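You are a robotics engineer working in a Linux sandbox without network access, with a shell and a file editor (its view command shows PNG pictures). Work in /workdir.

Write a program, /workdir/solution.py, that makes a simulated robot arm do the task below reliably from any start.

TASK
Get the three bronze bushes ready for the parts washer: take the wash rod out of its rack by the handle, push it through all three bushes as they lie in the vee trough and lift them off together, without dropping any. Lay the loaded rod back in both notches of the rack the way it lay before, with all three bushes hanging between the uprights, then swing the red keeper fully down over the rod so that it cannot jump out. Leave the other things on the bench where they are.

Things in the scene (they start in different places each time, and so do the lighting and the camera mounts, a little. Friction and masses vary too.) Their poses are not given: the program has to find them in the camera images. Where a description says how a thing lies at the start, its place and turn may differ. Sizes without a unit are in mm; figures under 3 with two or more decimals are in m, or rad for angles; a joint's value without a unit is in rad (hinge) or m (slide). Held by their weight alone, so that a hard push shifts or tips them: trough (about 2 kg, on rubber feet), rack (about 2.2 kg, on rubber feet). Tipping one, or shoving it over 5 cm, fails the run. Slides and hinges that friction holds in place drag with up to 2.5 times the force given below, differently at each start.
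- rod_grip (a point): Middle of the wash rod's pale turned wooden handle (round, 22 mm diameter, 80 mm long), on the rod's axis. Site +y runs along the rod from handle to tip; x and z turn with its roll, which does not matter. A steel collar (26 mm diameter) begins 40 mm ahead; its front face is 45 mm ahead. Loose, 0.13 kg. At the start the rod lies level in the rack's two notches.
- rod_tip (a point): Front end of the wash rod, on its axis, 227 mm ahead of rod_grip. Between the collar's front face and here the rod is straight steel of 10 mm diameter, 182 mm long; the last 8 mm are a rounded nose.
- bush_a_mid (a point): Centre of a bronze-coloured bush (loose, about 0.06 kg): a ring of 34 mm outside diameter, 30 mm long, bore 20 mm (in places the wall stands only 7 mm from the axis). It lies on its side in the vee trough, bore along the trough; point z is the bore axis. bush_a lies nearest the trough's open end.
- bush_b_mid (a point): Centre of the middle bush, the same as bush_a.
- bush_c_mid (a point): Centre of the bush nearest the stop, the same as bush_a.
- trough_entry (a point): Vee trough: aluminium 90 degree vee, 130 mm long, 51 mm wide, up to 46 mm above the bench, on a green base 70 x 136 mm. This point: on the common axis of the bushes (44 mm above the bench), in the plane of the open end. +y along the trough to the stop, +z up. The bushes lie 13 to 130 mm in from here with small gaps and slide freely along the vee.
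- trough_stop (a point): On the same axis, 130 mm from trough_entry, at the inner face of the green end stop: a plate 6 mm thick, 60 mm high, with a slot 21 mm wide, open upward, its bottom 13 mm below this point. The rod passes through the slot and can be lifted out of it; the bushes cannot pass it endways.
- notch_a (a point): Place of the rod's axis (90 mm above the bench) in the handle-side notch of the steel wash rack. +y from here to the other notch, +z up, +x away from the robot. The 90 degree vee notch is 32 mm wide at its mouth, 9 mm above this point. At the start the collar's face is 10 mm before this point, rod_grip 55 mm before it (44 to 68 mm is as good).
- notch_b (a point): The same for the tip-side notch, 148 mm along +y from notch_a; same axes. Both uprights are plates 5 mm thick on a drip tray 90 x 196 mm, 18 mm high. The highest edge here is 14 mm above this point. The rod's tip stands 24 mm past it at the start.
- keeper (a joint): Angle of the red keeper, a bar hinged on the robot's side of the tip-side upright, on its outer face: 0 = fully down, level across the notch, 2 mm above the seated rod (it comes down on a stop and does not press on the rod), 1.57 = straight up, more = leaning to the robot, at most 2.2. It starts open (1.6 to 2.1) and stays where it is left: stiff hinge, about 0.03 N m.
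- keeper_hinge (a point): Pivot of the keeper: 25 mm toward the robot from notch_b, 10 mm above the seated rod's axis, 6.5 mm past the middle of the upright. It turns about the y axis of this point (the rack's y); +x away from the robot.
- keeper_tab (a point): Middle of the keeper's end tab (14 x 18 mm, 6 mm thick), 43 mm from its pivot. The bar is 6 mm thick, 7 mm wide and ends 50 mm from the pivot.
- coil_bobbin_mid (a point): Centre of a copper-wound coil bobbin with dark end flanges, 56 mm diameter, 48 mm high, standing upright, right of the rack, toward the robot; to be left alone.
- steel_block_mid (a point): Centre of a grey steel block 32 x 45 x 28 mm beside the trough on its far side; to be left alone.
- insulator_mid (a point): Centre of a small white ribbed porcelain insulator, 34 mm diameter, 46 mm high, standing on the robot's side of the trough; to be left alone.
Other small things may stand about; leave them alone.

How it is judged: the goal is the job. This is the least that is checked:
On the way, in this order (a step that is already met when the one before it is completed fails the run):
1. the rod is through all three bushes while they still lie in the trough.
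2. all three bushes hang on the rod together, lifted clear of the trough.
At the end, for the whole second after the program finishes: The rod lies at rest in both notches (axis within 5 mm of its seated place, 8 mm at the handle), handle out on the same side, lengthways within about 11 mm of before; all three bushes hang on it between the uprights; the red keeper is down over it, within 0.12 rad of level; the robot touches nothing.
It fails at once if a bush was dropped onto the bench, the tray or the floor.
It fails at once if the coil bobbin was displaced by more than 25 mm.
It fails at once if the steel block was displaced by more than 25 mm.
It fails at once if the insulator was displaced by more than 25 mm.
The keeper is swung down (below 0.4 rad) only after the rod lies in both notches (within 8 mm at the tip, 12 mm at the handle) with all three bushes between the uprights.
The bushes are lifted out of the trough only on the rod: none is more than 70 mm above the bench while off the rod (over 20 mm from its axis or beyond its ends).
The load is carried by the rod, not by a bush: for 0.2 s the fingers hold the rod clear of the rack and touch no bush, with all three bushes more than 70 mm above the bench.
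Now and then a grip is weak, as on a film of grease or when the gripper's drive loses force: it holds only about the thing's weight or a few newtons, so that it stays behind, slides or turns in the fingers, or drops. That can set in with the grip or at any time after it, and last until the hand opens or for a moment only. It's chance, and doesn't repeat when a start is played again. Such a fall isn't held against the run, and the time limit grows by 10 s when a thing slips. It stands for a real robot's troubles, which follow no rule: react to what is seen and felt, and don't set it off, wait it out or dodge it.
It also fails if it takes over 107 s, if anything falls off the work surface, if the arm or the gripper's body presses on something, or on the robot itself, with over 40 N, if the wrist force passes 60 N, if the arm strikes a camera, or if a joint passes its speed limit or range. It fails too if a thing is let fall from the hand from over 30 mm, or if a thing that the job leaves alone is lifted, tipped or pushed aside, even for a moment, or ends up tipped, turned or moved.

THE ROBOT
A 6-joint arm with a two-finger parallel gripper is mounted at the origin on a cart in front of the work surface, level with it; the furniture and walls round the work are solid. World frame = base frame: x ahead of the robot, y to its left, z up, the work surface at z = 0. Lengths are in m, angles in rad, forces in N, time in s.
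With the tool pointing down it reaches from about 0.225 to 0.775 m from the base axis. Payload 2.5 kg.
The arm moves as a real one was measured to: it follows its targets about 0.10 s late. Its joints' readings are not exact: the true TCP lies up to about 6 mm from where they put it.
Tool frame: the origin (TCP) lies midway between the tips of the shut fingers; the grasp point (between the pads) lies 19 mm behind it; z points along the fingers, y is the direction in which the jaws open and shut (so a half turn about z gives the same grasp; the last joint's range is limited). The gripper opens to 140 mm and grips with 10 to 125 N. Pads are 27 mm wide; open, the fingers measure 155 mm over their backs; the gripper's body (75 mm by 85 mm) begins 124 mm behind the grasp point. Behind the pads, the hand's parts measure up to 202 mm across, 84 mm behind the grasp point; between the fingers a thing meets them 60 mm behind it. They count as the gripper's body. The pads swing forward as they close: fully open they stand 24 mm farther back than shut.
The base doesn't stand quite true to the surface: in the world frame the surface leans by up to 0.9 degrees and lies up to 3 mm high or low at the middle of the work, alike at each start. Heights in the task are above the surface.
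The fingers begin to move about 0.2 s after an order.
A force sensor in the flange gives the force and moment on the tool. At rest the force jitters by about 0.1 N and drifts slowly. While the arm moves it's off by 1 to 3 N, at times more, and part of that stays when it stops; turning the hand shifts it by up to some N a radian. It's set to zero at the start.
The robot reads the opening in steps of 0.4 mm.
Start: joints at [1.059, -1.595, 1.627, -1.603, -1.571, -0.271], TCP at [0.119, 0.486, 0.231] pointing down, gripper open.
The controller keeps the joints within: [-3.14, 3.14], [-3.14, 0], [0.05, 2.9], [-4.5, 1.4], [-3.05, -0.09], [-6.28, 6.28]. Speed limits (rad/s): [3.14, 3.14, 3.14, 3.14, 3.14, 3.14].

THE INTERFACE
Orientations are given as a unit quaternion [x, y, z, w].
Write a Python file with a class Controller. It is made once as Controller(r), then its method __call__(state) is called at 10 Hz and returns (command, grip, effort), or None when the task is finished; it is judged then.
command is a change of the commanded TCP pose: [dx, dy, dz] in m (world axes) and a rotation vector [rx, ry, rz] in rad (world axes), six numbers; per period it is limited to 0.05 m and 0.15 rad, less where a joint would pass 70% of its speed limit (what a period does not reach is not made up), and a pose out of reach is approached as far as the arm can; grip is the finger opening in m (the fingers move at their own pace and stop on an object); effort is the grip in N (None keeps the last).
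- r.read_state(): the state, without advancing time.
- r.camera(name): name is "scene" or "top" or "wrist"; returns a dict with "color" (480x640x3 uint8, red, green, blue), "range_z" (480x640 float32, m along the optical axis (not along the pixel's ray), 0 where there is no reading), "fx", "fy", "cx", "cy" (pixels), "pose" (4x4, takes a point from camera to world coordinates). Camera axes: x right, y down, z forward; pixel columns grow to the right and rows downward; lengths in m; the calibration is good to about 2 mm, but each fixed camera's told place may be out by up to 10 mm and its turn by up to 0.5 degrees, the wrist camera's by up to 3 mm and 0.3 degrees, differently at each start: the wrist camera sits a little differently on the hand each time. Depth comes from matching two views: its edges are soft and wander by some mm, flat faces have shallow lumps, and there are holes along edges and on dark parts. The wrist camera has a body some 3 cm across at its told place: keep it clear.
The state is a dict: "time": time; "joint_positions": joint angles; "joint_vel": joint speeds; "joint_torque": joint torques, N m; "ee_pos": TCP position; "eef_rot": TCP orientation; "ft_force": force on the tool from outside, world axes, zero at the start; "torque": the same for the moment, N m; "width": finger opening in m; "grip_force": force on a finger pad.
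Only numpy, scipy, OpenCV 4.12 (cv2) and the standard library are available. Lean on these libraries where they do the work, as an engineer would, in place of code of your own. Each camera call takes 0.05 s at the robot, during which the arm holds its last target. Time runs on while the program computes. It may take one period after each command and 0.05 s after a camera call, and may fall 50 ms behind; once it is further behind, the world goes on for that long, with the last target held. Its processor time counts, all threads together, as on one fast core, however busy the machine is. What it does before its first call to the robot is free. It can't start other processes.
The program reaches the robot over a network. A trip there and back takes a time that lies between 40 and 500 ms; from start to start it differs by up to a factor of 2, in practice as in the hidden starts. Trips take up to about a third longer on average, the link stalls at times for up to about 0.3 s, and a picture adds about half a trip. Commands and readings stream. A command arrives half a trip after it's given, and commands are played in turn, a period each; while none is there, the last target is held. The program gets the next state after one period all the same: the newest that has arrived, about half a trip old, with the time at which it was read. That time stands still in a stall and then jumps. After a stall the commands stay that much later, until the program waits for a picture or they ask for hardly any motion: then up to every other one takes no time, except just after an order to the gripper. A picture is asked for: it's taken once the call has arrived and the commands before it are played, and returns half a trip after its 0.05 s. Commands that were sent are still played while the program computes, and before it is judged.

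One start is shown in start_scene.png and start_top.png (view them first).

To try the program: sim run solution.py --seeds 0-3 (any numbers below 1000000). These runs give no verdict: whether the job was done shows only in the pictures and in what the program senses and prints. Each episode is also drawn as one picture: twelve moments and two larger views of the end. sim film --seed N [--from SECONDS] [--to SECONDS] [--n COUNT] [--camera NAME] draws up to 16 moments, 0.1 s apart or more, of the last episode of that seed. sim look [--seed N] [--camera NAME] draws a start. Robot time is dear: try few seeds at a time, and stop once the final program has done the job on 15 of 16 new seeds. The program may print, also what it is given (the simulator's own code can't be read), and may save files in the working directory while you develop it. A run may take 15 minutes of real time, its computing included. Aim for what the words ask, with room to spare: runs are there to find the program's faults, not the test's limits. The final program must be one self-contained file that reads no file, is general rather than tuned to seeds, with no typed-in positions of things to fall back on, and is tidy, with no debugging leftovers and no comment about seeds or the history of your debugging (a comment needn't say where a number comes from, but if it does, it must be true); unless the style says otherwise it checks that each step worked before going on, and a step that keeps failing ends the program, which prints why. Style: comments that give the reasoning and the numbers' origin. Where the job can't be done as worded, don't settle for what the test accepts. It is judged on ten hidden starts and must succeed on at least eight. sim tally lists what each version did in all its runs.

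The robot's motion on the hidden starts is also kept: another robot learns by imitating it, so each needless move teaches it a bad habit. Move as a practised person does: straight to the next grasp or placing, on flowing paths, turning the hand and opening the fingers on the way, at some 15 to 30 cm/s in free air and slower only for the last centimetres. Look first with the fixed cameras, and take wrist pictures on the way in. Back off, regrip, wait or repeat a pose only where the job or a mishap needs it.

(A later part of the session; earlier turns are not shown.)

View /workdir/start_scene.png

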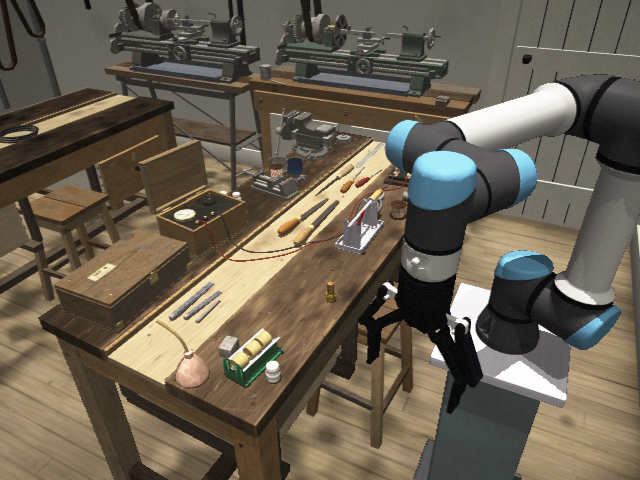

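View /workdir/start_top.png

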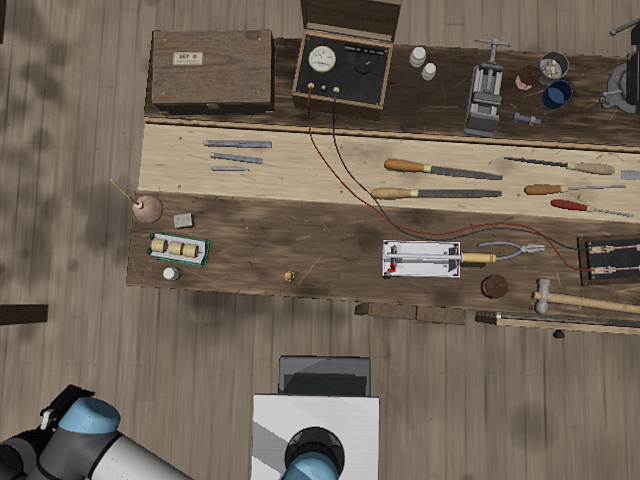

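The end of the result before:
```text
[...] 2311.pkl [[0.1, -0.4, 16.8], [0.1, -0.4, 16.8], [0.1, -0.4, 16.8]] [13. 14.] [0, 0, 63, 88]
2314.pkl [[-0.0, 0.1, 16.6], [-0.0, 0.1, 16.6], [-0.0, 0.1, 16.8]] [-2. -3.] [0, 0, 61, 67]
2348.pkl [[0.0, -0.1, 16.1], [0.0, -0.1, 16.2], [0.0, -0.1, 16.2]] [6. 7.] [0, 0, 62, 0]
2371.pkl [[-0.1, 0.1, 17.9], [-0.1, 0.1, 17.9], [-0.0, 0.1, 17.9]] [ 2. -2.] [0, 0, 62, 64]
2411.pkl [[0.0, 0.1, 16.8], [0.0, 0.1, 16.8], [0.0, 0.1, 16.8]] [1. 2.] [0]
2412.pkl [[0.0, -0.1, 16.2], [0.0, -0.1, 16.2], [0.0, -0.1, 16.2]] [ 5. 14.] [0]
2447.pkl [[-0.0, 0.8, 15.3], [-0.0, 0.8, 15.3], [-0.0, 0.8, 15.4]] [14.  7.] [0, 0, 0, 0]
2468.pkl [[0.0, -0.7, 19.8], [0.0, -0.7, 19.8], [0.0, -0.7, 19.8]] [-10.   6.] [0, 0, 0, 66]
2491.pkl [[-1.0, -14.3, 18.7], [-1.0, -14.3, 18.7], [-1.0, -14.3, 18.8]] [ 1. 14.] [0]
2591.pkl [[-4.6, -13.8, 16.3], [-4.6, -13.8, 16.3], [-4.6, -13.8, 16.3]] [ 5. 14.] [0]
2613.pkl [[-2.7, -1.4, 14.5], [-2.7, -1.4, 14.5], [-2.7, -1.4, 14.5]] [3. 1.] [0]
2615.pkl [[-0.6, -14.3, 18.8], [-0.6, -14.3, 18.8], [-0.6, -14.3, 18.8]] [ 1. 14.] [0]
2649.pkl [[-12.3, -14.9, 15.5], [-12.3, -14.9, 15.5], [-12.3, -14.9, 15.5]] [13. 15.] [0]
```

```bash
cd /workdir; r(){ echo "== $1"; echo "$1" > fault.json; sim run dev.py --seeds $2| grep -v 'drawn\|keeper [0-9N]\|tilt'; rm fault.json; }
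r '{"in":"fetch_bushes/carry","at":11,"len":999,"w":0.04}' 12
r '{"in":"fetch_bushes/carry","at":8,"len":999,"w":0.0217,"mask":1}' 6,14
r '{"in":"lay_in_rack","at":20,"len":999,"w":0.0215}' 13
```

```text
== {"in":"fetch_bushes/carry","at":11,"len":999,"w":0.04}
seed 12: ran (33.01 s, 0.11 s of it while the program computed)
  peaks (forces smoothed over 0.04 s; joint_speed as a share of its limit): {'wrist_N': 15.81, 'joint_speed': 0.39}
  printed:
      rod [[-1.1, 50.9, -3.0], [-8.1, 198.7, -2.2]] z 0.087 bronze None
      rod [[-1.0, 55.7, -0.2], [-0.8, 203.7, 1.6]] z 0.087 bronze None
      held None
    At 8.9 s: the rod is no longer in the hand
      rod None
      rod [[38.2, 157.7, 2.9], [6.4, 280.2, -73.7]] z 0.119 bronze None
      rod [[1.4, 55.5, -0.8], [1.4, 203.5, -1.4]] z 0.118 bronze None
      held [ 5.8 13.4] pitch -0.28 bronze None
      held [ 5.9 13.2] pitch -0.0 bronze (38, array([0.066, 0.113]))
      rod [[0.8, 56.7, -0.7], [0.7, 204.7, 0.5]] z 0.087 bronze (92, array([0.066, 0.174]))
    Done at 31.3 s
    side 0.0003 drift -0.0010 first 0.016280772902631496
    /workdir/d/r2736.pkl
1 run
== {"in":"fetch_bushes/carry","at":8,"len":999,"w":0.0217,"mask":1}
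seed 6: ran (33.83 s, 0.06 s of it while the program computed)
  peaks (forces smoothed over 0.04 s; joint_speed as a share of its limit): {'wrist_N': 19.09, 'joint_speed': 0.25}
  printed:
      rod [[-2.9, 59.5, -1.3], [-5.2, 207.4, -0.7]] z 0.086 bronze None
      rod [[-1.1, 55.9, 0.7], [-1.0, 203.9, 1.7]] z 0.087 bronze None
      held [-18.6  18.5] pitch -12.46 bronze None
    At 8.8 s: the rod has slipped in the hand
      held [-18.6  18.4] pitch -12.29 bronze None
      held [-16.   26.7] pitch -42.06 bronze None
      rod [[1.7, 55.2, -77.4], [0.7, 203.1, -83.5]] z 0.01 bronze None
      held [-19.4   9.6] pitch -0.2 bronze None
      held [-19.8   9.7] pitch -0.16 bronze (49, array([0.092, 0.14 ]))
      rod [[1.1, 54.8, -0.2], [0.4, 202.8, 0.2]] z 0.086 bronze (93, array([0.092, 0.184]))
    Done at 32.0 s
    side -0.0011 drift -0.0011 first 0.014516766924936808
    /workdir/d/r2760.pkl
seed 14: ran (30.47 s, 0.11 s of it while the program computed)
  peaks (forces smoothed over 0.04 s; joint_speed as a share of its limit): {'wrist_N': 18.47, 'joint_speed': 0.28}
  printed:
      rod [[-0.7, 46.4, -3.5], [-3.8, 194.3, -2.6]] z 0.084 bronze None
      rod [[-1.2, 55.3, 1.8], [-0.9, 203.3, 2.9]] z 0.085 bronze None
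      held [-18.9  23.4] pitch -26.22 bronze None
    At 8.8 s: the rod has slipped in the hand
      held [-19.   23.3] pitch -25.95 bronze None
      rod [[1.2, 55.3, -77.1], [1.2, 203.1, -83.3]] z 0.008 bronze None
      held [-20.5  10.5] pitch -0.16 bronze None
      held [-20.4  10.2] pitch 0.09 bronze (64, array([0.069, 0.139]))
      rod [[1.1, 53.6, 0.4], [1.4, 201.6, 0.9]] z 0.084 bronze (93, array([0.07, 0.18]))
    Done at 28.8 s
    side -0.0009 drift -0.0012 first 0.01874288931984036
    /workdir/d/r2758.pkl
2 run
== {"in":"lay_in_rack","at":20,"len":999,"w":0.0215}
seed 13: ran (26.77 s)
  peaks (forces smoothed over 0.04 s; joint_speed as a share of its limit): {'wrist_N': 6.45, 'joint_speed': 0.25}
  printed:
      rod [[-8.7, 51.1, -7.5], [-14.1, 199.0, -6.5]] z 0.086 bronze None
      rod [[-1.8, 55.4, 0.2], [-1.9, 203.4, 2.2]] z 0.086 bronze None
      held [-19.4  15. ] pitch 0.52 bronze None
      held [-19.4  15. ] pitch 0.52 bronze (62, array([0.067, 0.138]))
      held [-15.9  29.2] pitch -45.35 bronze (48, array([0.118, 0.245]))
    At 16.8 s: the rod has slipped in the hand
      held [-16.  29.] pitch -44.97 bronze (33, array([0.119, 0.152]))
      rod [[21.7, 59.2, -77.1], [89.4, 190.8, -76.8]] z 0.009 bronze (31, array([0.106, 0.136]))
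    Stopped at 25.2 s: a bush has come off the rod
    side -0.0020 drift -0.0018 first 0.015499629877811824
    /workdir/d/r2795.pkl
1 run
```

```bash
cd /workdir; awk 'length>120{print FILENAME":"FNR": "length}' solution.py; python3 -m pyflakes solution.py 2>&1 | head; sed -n '1,45p;440,1010p' solution.py
```

```text
solution.py:654: 126
solution.py:883: 121
solution.py:1111: 122
"""Thread three bushes onto the wash rod, lay the rod back in its rack and shut the keeper.

Poses are 4x4 matrices. Rod, rack, trough and hand all use the same axes: y along the rod toward
its tip, z up, x across. The hand's origin is the TCP. Lengths are in metres.
"""
import copy

import cv2
import numpy as np
from scipy.ndimage import gaussian_filter1d
from scipy.optimize import least_squares
from scipy.spatial.transform import Rotation, Slerp

# Sizes from the task description. Along the rod they count from the middle of the handle.
HANDLE_R, HANDLE_HALF, COLLAR_R, COLLAR_FACE = 0.011, 0.040, 0.013, 0.045
STEEL_R, TIP = 0.005, 0.227
BUSH_R, BUSH_LEN = 0.017, 0.030
TROUGH_LEN, TROUGH_AXIS_H = 0.130, 0.044
SEAT_H, NOTCH_A, NOTCH_B = 0.090, 0.055, 0.203
HINGE = np.array([-0.025, NOTCH_B + 0.0065, 0.010])
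KEEPER_LEN, KEEPER_TAB, KEEPER_HALF = 0.050, 0.043, 0.003

# The hand points down with its jaws across the rod and its camera on the tip's side.
HAND_TO_TOOL = np.array([[0.0, 1, 0], [1, 0, 0], [0, 0, -1]])
# Gripping near the collar shortens the load's lever; the 27 mm pads still lie wholly on the wood.
GRIP_AHEAD, GRIP_DEPTH, GRIP_FORCE = 0.020, 0.015, 110.0
OPEN_WIDE, OPEN_NEAR, OPEN_NARROW, SHUT = 0.140, 0.060, 0.042, 0.0
FINGER_THICK = 0.0075  # (155 mm over the backs - 140 mm opening) / 2

PERIOD = 0.1
FAST, SLOW = 0.28, 0.06
# Bushes were seen to slide on a rod tilted by 11 degrees (1.9 m/s2); this stays well below that.
ACCEL = 0.7
# Moments about the hand's x axis in N m, from logged runs: the bare rod, the loaded rod, and the
# hand's own share per m/s2 of forward acceleration and per radian of pitch.
ROD_MOMENT, LOAD_MOMENT, MOMENT_PER_ACCEL, MOMENT_PER_PITCH = 0.11, 0.31, 0.29, 2.2
UP = np.array([0.0, 0.0, 1.0])


class Failure(Exception):
    """The job cannot go on."""


class Mishap(Exception):
    """A step went wrong in a way that a new grip may mend.
class Terrain:
    """Height map of the fixed things within reach, widened by a margin for the arm's errors."""
    CELL, REACH, MARGIN = 0.002, 0.9, 0.006

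    def __init__(self, bench):
        self.bench = bench
        self.size = int(2 * self.REACH / self.CELL)
        self.raw = np.zeros((self.size, self.size), np.float32)
        self.seen = np.zeros((self.size, self.size), bool)
        self.heights = self.raw

    def cells(self, points):
        return np.clip(((points[..., :2] + self.REACH) / self.CELL).astype(int), 0, self.size - 1)

    def add_points(self, points, only_unseen=False, gain=1.0):
        cols, rows = self.cells(points).T
        heights = points[:, 2] - self.bench.z(points)
        keep = (heights > 0.012) & (heights < 0.12)  # clear of the bench's noise and of the hand
        if only_unseen:
            keep &= ~grow(self.seen, 2)[rows, cols]
        np.maximum.at(self.raw, (rows[keep], cols[keep]), gain * heights[keep])
        self.seen[rows, cols] = True

    def set_box(self, pose, xs, ys, height):
        corners = to_world(pose, [[xs[i], ys[j], 0] for i, j in ((0, 0), (0, 1), (1, 1), (1, 0))])
        cv2.fillConvexPoly(self.raw, self.cells(corners).astype(np.int32), float(height))

    def finished(self):
        """A copy of the map as it stands, with the margin added."""
        done = copy.copy(self)
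        disc = cv2.getStructuringElement(cv2.MORPH_ELLIPSE, (2 * round(self.MARGIN / self.CELL) + 1,) * 2)
        done.heights = cv2.dilate(self.raw, disc)
        return done

    def overlap(self, points):
        """How far each set of points (last but one axis) must rise to clear everything."""
        cells = self.cells(points)
        tops = self.heights[cells[..., 1], cells[..., 0]] + self.bench.z(points) + self.MARGIN
        return (tops - points[..., 2]).max(-1)


def underside(radius, start, end, sag=0.0):
    """Points on the lower half of a cylinder along the rod."""
    return np.array([[radius * np.sin(a), y, -radius * np.cos(a) - sag]
                     for y in np.linspace(start, end, int((end - start) / 0.011) + 2)
                     for a in np.radians([-90, -45, 0, 45, 90])])


# The hand holding the handle, measured in wrist pictures: half width, half thickness, height.
HAND_SHAPE = np.array([[sx * w, sy * t, z]
                       for w, t, z in ((0.006, 0.014, 0.0), (0.019, 0.014, 0.0), (0.024, 0.018, 0.065),
                                       (0.037, 0.014, 0.076), (0.046, 0.014, 0.105), (0.056, 0.018, 0.130),
                                       (0.043, 0.038, 0.143))
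                       for sx in (-1, 1) for sy in (-1, 0, 1)])
OPEN_HAND_SHAPE = np.vstack([HAND_SHAPE, HAND_SHAPE + np.sign(HAND_SHAPE) * [OPEN_NARROW / 2 - HANDLE_R, 0, 0]])
HANDLE_SHAPE = underside(COLLAR_R, -HANDLE_HALF, COLLAR_FACE)
STEEL_SHAPE = underside(STEEL_R, COLLAR_FACE, TIP)
LOAD_SHAPE = underside(BUSH_R, NOTCH_A + 0.009, NOTCH_B - 0.012, sag=0.005)


def rounded(corners, radius):
    """Points about 2 mm apart along a polyline whose corners are cut by parabolas."""
    corners = np.asarray(corners, float)
    legs = np.diff(corners, axis=0)
    lengths = np.linalg.norm(legs, axis=1) + 1e-9
    room = lengths * np.where(np.isin(np.arange(len(legs)), (0, len(legs) - 1)), 1.0, 0.5)
    s = np.linspace(0, 1, 25)[:, None]
    points = [corners[:1]]
    for i, corner in enumerate(corners[1:-1]):
        before = corner - legs[i] / lengths[i] * min(radius, room[i])
        after = corner + legs[i + 1] / lengths[i + 1] * min(radius, room[i + 1])
        points.append((1 - s) ** 2 * before + 2 * s * (1 - s) * corner + s ** 2 * after)
    points = np.vstack(points + [corners[-1:]])
    run = np.append(0, np.cumsum(np.linalg.norm(np.diff(points, axis=0), axis=1) + 1e-9))
    even = np.linspace(0, run[-1], int(run[-1] / 0.002) + 8)
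    return np.column_stack([np.interp(even, run, column) for column in points.T])


def between(start, goal, shares):
    """Poses at the given shares of the straight way from start to goal."""
    poses = np.tile(np.eye(4), (len(shares), 1, 1))
    ends = Rotation.from_matrix([start[:3, :3], goal[:3, :3]])
    poses[:, :3, :3] = Slerp([0, 1], ends)(np.clip(shares, 0, 1)).as_matrix()
    poses[:, :3, 3] = start[:3, 3] + np.outer(shares, goal[:3, 3] - start[:3, 3])
    return poses


def sweep(start, goal, via=(), radius=0.06, turned_by=1.0):
    """A flowing path past the via points; the hand has turned after the share turned_by of it."""
    points = rounded([start[:3, 3], *via, goal[:3, 3]], radius)
    poses = between(start, goal, np.linspace(0, 1 / turned_by, len(points)))
    poses[:, :3, 3] = points
    return poses


def place_shape(poses, shape):
    return shape @ poses[:, :3, :3].transpose(0, 2, 1) + poses[:, None, :3, 3]


def hop(start, goal, shape, terrain):
    """The lowest arch from start to goal on which the shape clears the terrain."""
    shares = np.linspace(0, 1, 120)
    line = between(start, goal, shares)
    needed = terrain.overlap(place_shape(line, shape)) + 0.003
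    span = max(np.linalg.norm((goal - start)[:2, 3]), 0.02)
    # It leaves and lands vertically for as long as it is down in a notch or a slot.
    out, back = max(needed[0], 0.0), max(needed[-1], 0.0)
    rises = np.arange(0.015, 0.20, 0.015)
    firsts = rises if out else np.append(0.001, rises)
    for first, second in sorted(((a, b) for a in firsts for b in rises), key=lambda r: sum(r) + max(r)):
        if (np.interp(shares, [0, 1], [out + first, back + second]) < needed).any():
            continue
        arch = rounded([[0, out], [0, out + first], [span, back + second], [span, back]], 0.07)
        if (arch[:, 1] >= np.interp(arch[:, 0] / span, shares, needed) - 0.002).all():
            arch = np.vstack([rounded([[0, 0], [0, out]], 0), arch, rounded([[span, back], [span, 0]], 0)])
            poses = between(start, goal, arch[:, 0] / span)
            poses[:, 2, 3] += arch[:, 1]
            return poses
    raise Failure("there is no free way for the rod")


def threading(trough, first_bush, shape, terrain):
    """Rod poses that run the tip down the bores, from just before the first bush to full depth.

    The rod lies on the bushes' axis unless the rack or something else stands in the handle's way.
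    Then the handle starts as little raised as will do and sinks as it comes clear; the loose bushes
    follow. It may also swing aside, but by no more than it is raised, as the vee's sides allow."""
    # The collar ends 24 mm short of the first bush, which puts that bush 11 mm inside the upright.
    depth = TIP - COLLAR_FACE - 0.024 + min(first_bush, 0.022)
    tips = np.arange(depth, first_bush - 0.014, -0.002)[::-1]
    tilts = np.radians(np.arange(0, 30, 1.0))

    def pose(tip, tilt, aside):
        # Aiming 1.5 mm high uses the side on which a bush can give way: it lifts out of the vee.
        return trough @ frame([0, tip, 0.0015], heading(aside * tilt, -tilt)) @ shift(y=-TIP)

    best = None
    for aside in (0.0, 0.4, -0.4, 0.8, -0.8):
        shapes = place_shape(np.array([pose(0, tilt, aside) for tilt in tilts]), shape)
        need, level = np.zeros(len(tips)), 0
        for i in reversed(range(len(tips))):
            while level < len(tilts) and terrain.overlap(shapes[level] + tips[i] * trough[:3, 1]) > 0:
                level += 1
            need[i] = tilts[level] if level < len(tilts) else np.inf
        cost = need.sum() * np.hypot(1, 1.3 * aside)
        if best is None or cost < best[0]:
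            best = cost, need, aside
        if cost == 0:
            break
    cost, need, aside = best
    if not np.isfinite(cost):
        raise Failure("there is no room to bring the rod in line with the bushes")
    # Sink by at most 1.5 degrees a step, and round the steps off without cutting into them.
    for i in range(1, len(need)):
        need[i] = max(need[i], need[i - 1] - np.radians(1.5))
    need = np.convolve(np.pad(need, (7, 0), "edge"), np.ones(8) / 8, "valid")
    return np.array([pose(tip, tilt, aside) for tip, tilt in zip(tips, need)]), tips


def path_steps(poses):
    """The lengths of a path's steps; a turn counts as the way that it moves the rod's tip."""
    turns = Rotation.from_matrix(poses[:, :3, :3])
    return np.maximum(np.linalg.norm(np.diff(poses[:, :3, 3], axis=0), axis=1),
                      TIP * (turns[1:] * turns[:-1].inv()).magnitude())


def timed(poses, limits):
    """One pose per period along the path, from rest to rest, within speed limits and ACCEL."""
    moving = np.append(True, path_steps(poses) > 1e-6)
    speeds = np.broadcast_to(limits, len(poses))[moving].astype(float)
    if len(speeds) < 3:
        poses, speeds = between(poses[0], poses[-1], np.linspace(0, 1, 5)), np.full(5, speeds.min())
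    else:
        poses = poses[moving]
    steps = path_steps(poses) + 1e-7
    ways = np.diff(poses[:, :3, 3], axis=0) / steps[:, None]
    bends = gaussian_filter1d(np.linalg.norm(np.diff(ways, axis=0), axis=1), 2) / gaussian_filter1d(steps[1:], 2)
    speeds[1:-1] = np.minimum(speeds[1:-1], np.sqrt(1.2 * ACCEL / (bends + 1e-6)))
    speeds[[0, -1]] = 0
    for i in range(1, len(speeds)):
        speeds[i] = min(speeds[i], np.sqrt(speeds[i - 1] ** 2 + 2 * ACCEL * steps[i - 1]))
    for i in reversed(range(len(speeds) - 1)):
        speeds[i] = min(speeds[i], np.sqrt(speeds[i + 1] ** 2 + 2 * ACCEL * steps[i]))
    times = np.append(0, np.cumsum(2 * steps / (speeds[1:] + speeds[:-1])))
    ticks = np.linspace(0, times[-1], int(times[-1] / PERIOD) + 2)[1:]
    result = np.tile(np.eye(4), (len(ticks), 1, 1))
    result[:, :3, :3] = Slerp(times, Rotation.from_matrix(poses[:, :3, :3]))(ticks).as_matrix()
    result[:, :3, 3] = np.column_stack([np.interp(ticks, times, column) for column in poses[:, :3, 3].T])
    return result


def easing(poses, leave=0.0, arrive=0.0):
    """Speed limits: fast, but slow within the given distances of the path's ends."""
    places = poses[:, :3, 3]
    limits = np.full(len(poses), FAST)
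    limits[np.linalg.norm(places - places[0], axis=1) < leave] = 1.5 * SLOW
    limits[np.linalg.norm(places - places[-1], axis=1) < arrive] = SLOW
    return limits


def nearest(path, pose):
    return int(np.argmin(np.linalg.norm(path[:, :3, 3] - pose[:3, 3], axis=1)))


def keeper_stroke(hand, rack, angle):
    """The shut hand's path down behind the open keeper and round with its tab, and the speed limits."""
    # 20 mm past the upright's middle the pads cover the tab and clear the upright by 4 mm.
    hinge = rack @ shift(*HINGE) @ shift(y=0.0135)
    # The fingers' leading corner stays on the middle of the tab; the arc ends 3.4 mm above the stop.
    places = [[KEEPER_TAB * np.cos(a) - KEEPER_HALF * np.sin(a) - FINGER_THICK, 0,
               KEEPER_TAB * np.sin(a) + KEEPER_HALF * np.cos(a)] for a in np.linspace(min(1.15, angle + 0.3), 0.08, 7)]
    if angle > 0.9:
        # Pushed level, a keeper that leans back locks against the finger by friction. So the finger
        # leans with it and rises a little faster than its end does, until it stands upright.
        rising = [[KEEPER_LEN * np.cos(a) - KEEPER_HALF - FINGER_THICK, 0, KEEPER_LEN * np.sin(a) - 0.011 - 0.012 * (a - 1.5)]
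                  for a in np.linspace(max(angle, 1.5), 1.5, 3)[:3 if angle > 1.7 else 1]]
        places = [np.add(rising[0], [-0.012, 0, -0.003])] + rising + places
    places = to_world(hinge, [np.multiply(places[0], [1, 1, 0]) + (KEEPER_LEN + 0.025) * UP] + places)
    path = sweep(hand, frame(places[-1], rack[:3, 1]), places[:-1], 0.03, 0.5)
    behind, upright = (np.argmin(np.linalg.norm(path[:, :3, 3] - places[i], axis=1)) for i in (1, -7))
    if angle > 1.6:
        lean = np.interp(np.arange(len(path)), [0, behind, upright + 10], [0, 0.5 * (angle - 1.6), 0])
        path[:, :3, :3] = Rotation.from_rotvec(np.outer(-lean, rack[:3, 1])).as_matrix() @ path[:, :3, :3]
    limits = easing(path, arrive=0.008)
    limits[behind:] = np.minimum(limits[behind:], 0.09)
    return path, limits


# ----------------------------------------------------------------------------------- the job

class LoadSensor:
    """The moment that the held rod puts on the wrist, freed of the hand's own inertia and tilt.

    Moments are far less noisy than forces here, and a rod that turns in the pads loses its lever."""

    def __init__(self):
        self.samples = []
        self.zero = 0.0
        self.reading = None  # (moment, its uncertainty, the hand's place), one period old

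    def update(self, state):
        self.reading = None
        if self.samples and state["time"] - self.samples[-1][0] < 0.3 * PERIOD:
            return
        hand = hand_pose(state)
        self.samples = self.samples[-2:] + [(state["time"], hand, state["torque"] @ hand[:3, 0])]
        times, hands, moments = zip(*self.samples)
        if len(times) < 3 or np.diff(times).max() > 1.7 * PERIOD:
            return
        # The hand's mass lies some 0.15 m above the fingertips.
        speeds = np.diff([to_world(h, 0.15 * UP) for h in hands], axis=0) / np.diff(times)[:, None]
< truncated lines 300-325 >
...it was last checked
        self.bronze = []      # the places along the rod that bushes take up
        self.in_sight = []    # those of them that showed in the last picture of the held rod
        self.blocked = False  # threading met resistance, so the trough may have moved

    def __call__(self, state):
        self.state = state
        self.load.update(state)
        if self.target is None:
            self.target = hand_pose(state)
        try:
            return next(self.steps, None)
        except Failure as reason:
            print(f"Stopped at {state['time']:.1f} s: {reason}")
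            return None

    def job(self):
        yield from self.survey()
        rod, mishap = self.rack, None
        for attempt in range(6):
            try:
                if mishap:
                    rod = yield from self.recover(mishap)
                if not self.stowed(rod):
                    yield from self.grasp(rod, first=attempt == 0)
                    yield from self.fetch_bushes(rod)
                    yield from self.lay_in_rack()
                    yield from self.check_rack()
                break
            except Mishap as error:
                print(f"At {self.state['time']:.1f} s: {error}")
                mishap = error
        else:
            raise Failure(f"gave up after repeated mishaps, the last: {mishap}")
        yield from self.shut_keeper()
        print(f"Done at {self.state['time']:.1f} s")

    # Moving and looking

    def command(self, pose):
        turn = Rotation.from_matrix(pose[:3, :3] @ self.target[:3, :3].T).as_rotvec()
        change = np.append(pose[:3, 3] - self.target[:3, 3], turn)
        self.target = pose
        return change, self.opening, GRIP_FORCE

    def follow(self, poses, limits=FAST, alarm=None):
        """Runs along a path. Returns False if it braked early because the alarm went off."""
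        ticks = timed(poses, limits)
        for i, pose in enumerate(ticks):
            yield self.command(pose)
            if alarm and alarm():
                if i + 1 < len(ticks) and np.linalg.norm((ticks[i + 1] - pose)[:3, 3]) > 2 * SLOW * PERIOD:
                    for braked in between(pose, ticks[i + 1], [0.6, 0.85]):
                        yield self.command(braked)
                return False
        return True

    def move(self, goal, via=(), arrive=0.0, opening=None):
        """A free move that backs off and ends the job if the hand runs into something.

        A new opening is ordered once the hand has risen clear of whatever stands beside it."""
        path = sweep(self.target, goal, via, 0.05, 0.75)
        rest = self.state["ft_force"].copy()

        def bumped():
            if opening and self.target[2, 3] > goal[2, 3] - 0.06:
                self.opening = opening
            return np.linalg.norm(self.state["ft_force"] - rest) > 25

        if not (yield from self.follow(path, easing(path, arrive=arrive), bumped)):
            yield from self.follow(sweep(self.target, shift(z=0.05) @ self.target))
            raise Failure("the hand ran into something")

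    def wait(self, done, periods):
        for _ in range(periods):
            if done():
                return True
            yield self.command(self.target)
        return False

    def view_of(self, picture):
        hand = picture["pose"] @ self.hand_in_camera
        return View(picture, self.camera_side * hand[:3, 0]), hand

    def look(self):
        """A wrist picture and the hand's pose in it; the arm gets a period to catch up first."""
        yield self.command(self.target)
        return self.view_of(self.robot.camera("wrist"))

    def rise_to(self, goal, opening=None):
        """Leaves straight up, so that the fingers clear the rod, and goes on above the keeper's height."""
        start = self.target[:3, 3]
        yield from self.move(goal, [start + max(goal[2, 3] - start[2] - 0.02, 0.02) * UP], opening=opening)

    def holding(self):
        # The fingers flex, so a full grip on the 22 mm handle reads about 16 mm.
        return self.opening == SHUT and 0.011 < self.state["width"] < 0.027

    def release(self, opening):
        self.opening = opening
        yield self.command(self.target)
        if not (yield from self.wait(lambda: self.state["width"] > 0.028, 25)):
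            raise Failure("the hand does not open")

    # Finding things

    def over_trough(self):
        """From here the wide open hand sees the bushes ahead and the rod's run-up between its fingers."""
        return pitched(self.trough, 0) @ shift(-0.01, 0.015, 0.125)

    def over_rod(self, rod):
        """From here it sees the whole rod and, at the rack, the keeper."""
        return pitched(rod, 0) @ shift(0.006, 0.09, 0.105)

    def survey(self):
        """Finds things roughly from above, then exactly with the wrist camera on the way to the rod."""
        top = View(self.robot.camera("top"))
        middle, along = rough_trough(top)
        bench_z = np.median(bench_points(top, frame(np.append(middle, 0), along))[:, 2])
        rod = rough_rod(top, bench_z)
        along = along * np.sign(along[:2] @ (middle - rod[:2, 3]))  # the open end faces the rack
        self.trough = frame(np.append(middle, bench_z + TROUGH_AXIS_H), along) @ shift(y=-TROUGH_LEN / 2)

        yield from self.move(self.over_trough())
        yield self.command(self.target)
        trough_picture = self.robot.camera("wrist")
        self.hand_in_camera = np.linalg.inv(trough_picture["pose"]) @ self.target
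        self.opening = OPEN_NEAR
        yield from self.move(self.over_rod(rod))
        view, hand = yield from self.look()

        self.camera_side = camera_offset(view, hand, OPEN_NEAR)
        self.trough_view, self.rack_view = self.view_of(trough_picture)[0], self.view_of(view.picture)[0]
        self.bench = Bench(np.vstack([bench_points(self.trough_view, self.trough), bench_points(self.rack_view, rod)]))
        found = find_rod(self.rack_view, rod, self.bench)
        if found is None:
            raise Failure("the wrist camera does not find the rod")
        self.rack = self.bench.level(found, SEAT_H)
        # The rod, seen by both cameras, shows by how much the fixed one is out.
        self.top_points = top.points[top.valid] + (self.rack - rod)[:3, 3]

    def map_bench(self):
        """Places the trough and draws the height maps."""
        trough, self.first_bush = find_trough(self.trough_view, self.trough, self.bench)
        self.trough = trough @ shift(x=self.drift)
        self.keeper = keeper_angle(self.rack_view, self.rack)
        terrain = Terrain(self.bench)
        for view in (self.trough_view, self.rack_view):
            terrain.add_points(view.points[::2, ::2][view.scenery()[::2, ::2]])
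        # The far camera fills the gaps; its blur takes up to a third off the height of slim things.
        terrain.add_points(self.top_points, only_unseen=True, gain=1.5)
        # Rack and trough are drawn from their sizes, which also wipes the rod off the map.
        terrain.set_box(self.rack, (-0.03, 0.03), (-0.06, NOTCH_A), 0.05)
        terrain.set_box(self.rack, (-0.065, 0.05), (NOTCH_A - 0.03, NOTCH_B + 0.045), 0.0)
        terrain.set_box(self.rack, (-0.045, 0.045), (NOTCH_A - 0.024, NOTCH_B + 0.024), 0.018)
        terrain.set_box(self.rack, (-0.027, 0.027), (NOTCH_A - 0.0025, NOTCH_A + 0.0025), SEAT_H + 0.009)
        terrain.set_box(self.rack, (-0.031, 0.027), (NOTCH_B - 0.0025, NOTCH_B + 0.011), SEAT_H + 0.014)
        lean = min(KEEPER_LEN * np.cos(2.2 if self.keeper is None else self.keeper + 0.05), 0)
        terrain.set_box(self.rack, (HINGE[0] + lean - KEEPER_HALF, HINGE[0] + KEEPER_HALF),
                        (NOTCH_B + 0.003, NOTCH_B + 0.022), SEAT_H + HINGE[2] + KEEPER_LEN)
        terrain.set_box(self.trough, (-0.04, 0.04), (-0.015, TROUGH_LEN), 0.0)
        self.run_up = terrain.finished()  # without the trough, which the rod is meant to enter
        terrain.set_box(self.trough, (-0.03, 0.03), (0, TROUGH_LEN + 0.006), TROUGH_AXIS_H + BUSH_R)
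        self.terrain = terrain.finished()

    def seated(self, rod):
        """Whether the rod lies in both notches; the camera's own error is some 2 mm."""
        off = to_local(self.rack, to_world(rod, [[0, NOTCH_A, 0], [0, NOTCH_B, 0]])) - [[0, NOTCH_A, 0], [0, NOTCH_B, 0]]
        return bool((np.abs(off) < [0.004, 0.008, 0.005]).all())

    def stowed(self, rod):
        return self.seated(rod) and fits_rack(self.bronze, -0.003)

    def tip_in_trough(self, rod):
        """How far in from the trough's entry the rod's tip is, or None if it does not lie in the vee."""
        x, y, z = to_local(self.trough, to_world(rod, [0, TIP, 0]))
        aligned = abs(rod[:3, 1] @ self.trough[:3, 0]) < 0.25
        return y if aligned and abs(x) < 0.012 and -0.008 < z < 0.03 and y > self.first_bush else None

    # The steps

    def grasp(self, rod, first):
        """Grips the handle from above, no deeper than keeps the fingertips 4 mm off the bench."""
        # Where a fallen rod lies close to something, the hand may have to grip further back.
        for ahead in (GRIP_AHEAD, 0.008, -0.004):
            grip = to_world(rod, [0, ahead, 0])
            depth = np.clip(grip[2] - self.bench.z(grip) - 0.004 - 0.014 * abs(rod[2, 1]), 0.007, GRIP_DEPTH)
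            self.held = shift(y=-ahead, z=depth)
            hand = rod @ np.linalg.inv(self.held)
            if first or self.terrain.overlap(to_world(hand, OPEN_HAND_SHAPE)) < Terrain.MARGIN:
                break
        else:
            raise Failure("there is no room for the fingers beside the handle")
        above = hand[:3, 3] + np.clip(self.target[2, 3] - hand[2, 3] - 0.04, 0.06, 0.2) * UP
        yield from self.move(hand, [above], arrive=0.01)
        self.opening = SHUT
        if first:
            # The fingers take 0.2 s to start, which leaves time for a close look at the rod. It
            # shows how far the hand strays sideways on coming down, here as at the trough.
            view, _ = yield from self.look()
            self.load.tare(self.robot.read_state())
            close = find_rod(view, self.rack, self.bench)
            drift = 0.0 if close is None else to_local(self.rack, to_world(close, [0, NOTCH_A, 0]))[0]
            self.drift = float(np.clip(drift, -0.004, 0.004))
            self.rack = self.rack @ shift(x=self.drift)
            yield self.command(self.target)
            self.map_bench()
        yield self.command(self.target)
        firm = yield from self.wait(lambda: self.state["grip_force"] > 0.95 * GRIP_FORCE, 12)
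        if not (firm and self.holding()):
            raise Mishap("the pads have no firm grip on the handle", way_back=[])
        self.note_grip()

    def note_grip(self):
        state = self.robot.read_state()
        self.grip = state["width"], state["grip_force"]

    def grip_weak(self):
        return self.grip[1] < 0.7 * GRIP_FORCE

    def grip_changed(self):
        """A sound grip reads dead steady; a step in width or force means that the rod may have moved."""
        width, force = self.grip
        return abs(self.state["width"] - width) > 0.0002 or abs(self.state["grip_force"] - force) > 4

    def check_hold(self, way_back=None):
        """Looks at the rod in the hand. After a small slip it takes the new pose and returns True."""
        view, hand = yield from self.look()
        seen = find_held_rod(view, hand)
        self.note_grip()
        if seen is None:
            raise Mishap("the rod is no longer in the hand", way_back)
        self.in_sight = bronze_on(view, hand @ seen)
        turned, slid = abs(pitch_of(seen) - pitch_of(self.held)), np.linalg.norm((seen - self.held)[:3, 3])
        # Beyond 8 degrees the bushes begin to slide, and the leaning hand needs too much room.
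        if turned > np.radians(8) or slid > 0.009 or seen[2, 3] < 0.005:
            raise Mishap("the rod has slipped in the hand", way_back)
        # The picture gives the pitch to about 0.4 degrees and the place to 2 mm.
        if turned < np.radians(0.9) and slid < 0.003:
            return False
        self.held = seen
        return True

    def carry(self, rod, loaded, retrace=0.0):
        """Takes the held rod to a pose over everything in between, feeling for a slip on the way.

        Within the distance retrace of the start, a rod that slips is taken back the way it came."""
        load_shape = np.vstack([HANDLE_SHAPE, STEEL_SHAPE] + [LOAD_SHAPE] * loaded)
        expected, slack = (LOAD_MOMENT, 0.12) if loaded else (ROD_MOMENT, 0.06)
        start, trail, odd = self.target[:3, 3], [self.target], 0

        def slipping():
            nonlocal expected, odd
            trail.append(self.target)
            if self.grip_changed():
                return True
            if self.load.reading is None:
                return False
            moment, doubt, place = self.load.reading
            if min(np.linalg.norm(place - start), np.linalg.norm(place - path[-1, :3, 3])) < 0.010:
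                return False  # the rod may still, or already, be resting on something
            # A hiccup of the link jolts the arm for one period, so it takes two odd readings in a row.
            surprise, before = moment - expected, odd
            odd = np.sign(surprise) * (abs(surprise) > slack + doubt)
            expected += 0.15 * surprise * (not odd)
            return odd * before > 0 or abs(surprise) > 1.0

        path, slips = None, 0
        for stops in range(6):
            if path is None:
                shape = np.vstack([HAND_SHAPE, to_world(self.held, load_shape)])
                path = hop(self.target, rod @ np.linalg.inv(self.held), shape, self.terrain)
            # Lifting off gently lets the wrist feel the load before the hand moves on.
            if (yield from self.follow(path, easing(path, 0.0 if stops else 0.03, 0.012), slipping)):
                return
            close = np.linalg.norm(self.target[:2, 3] - start[:2]) < retrace
            way_back = np.array([self.target] + trail[::-1]) if close else None
            path = path[min(nearest(path, self.target), len(path) - 3):]
            slipped = yield from self.check_hold(way_back)
            slips += slipped
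            if slips > 1 or self.grip_weak():
                raise Mishap("the grip is too weak to carry the rod", way_back)
            if loaded and not len(self.in_sight):
                raise Mishap("the bushes are not on the rod", way_back)
            if slipped:
                # Raising the tip again shows whether the grip has come back.
                yield from self.level_out()
                if (yield from self.check_hold(way_back)):
                    raise Mishap("the rod turns in the hand", way_back)
                path = None
            else:
                slack *= 1.5
            odd = 0
        raise Mishap("the rod keeps being disturbed on its way")
```

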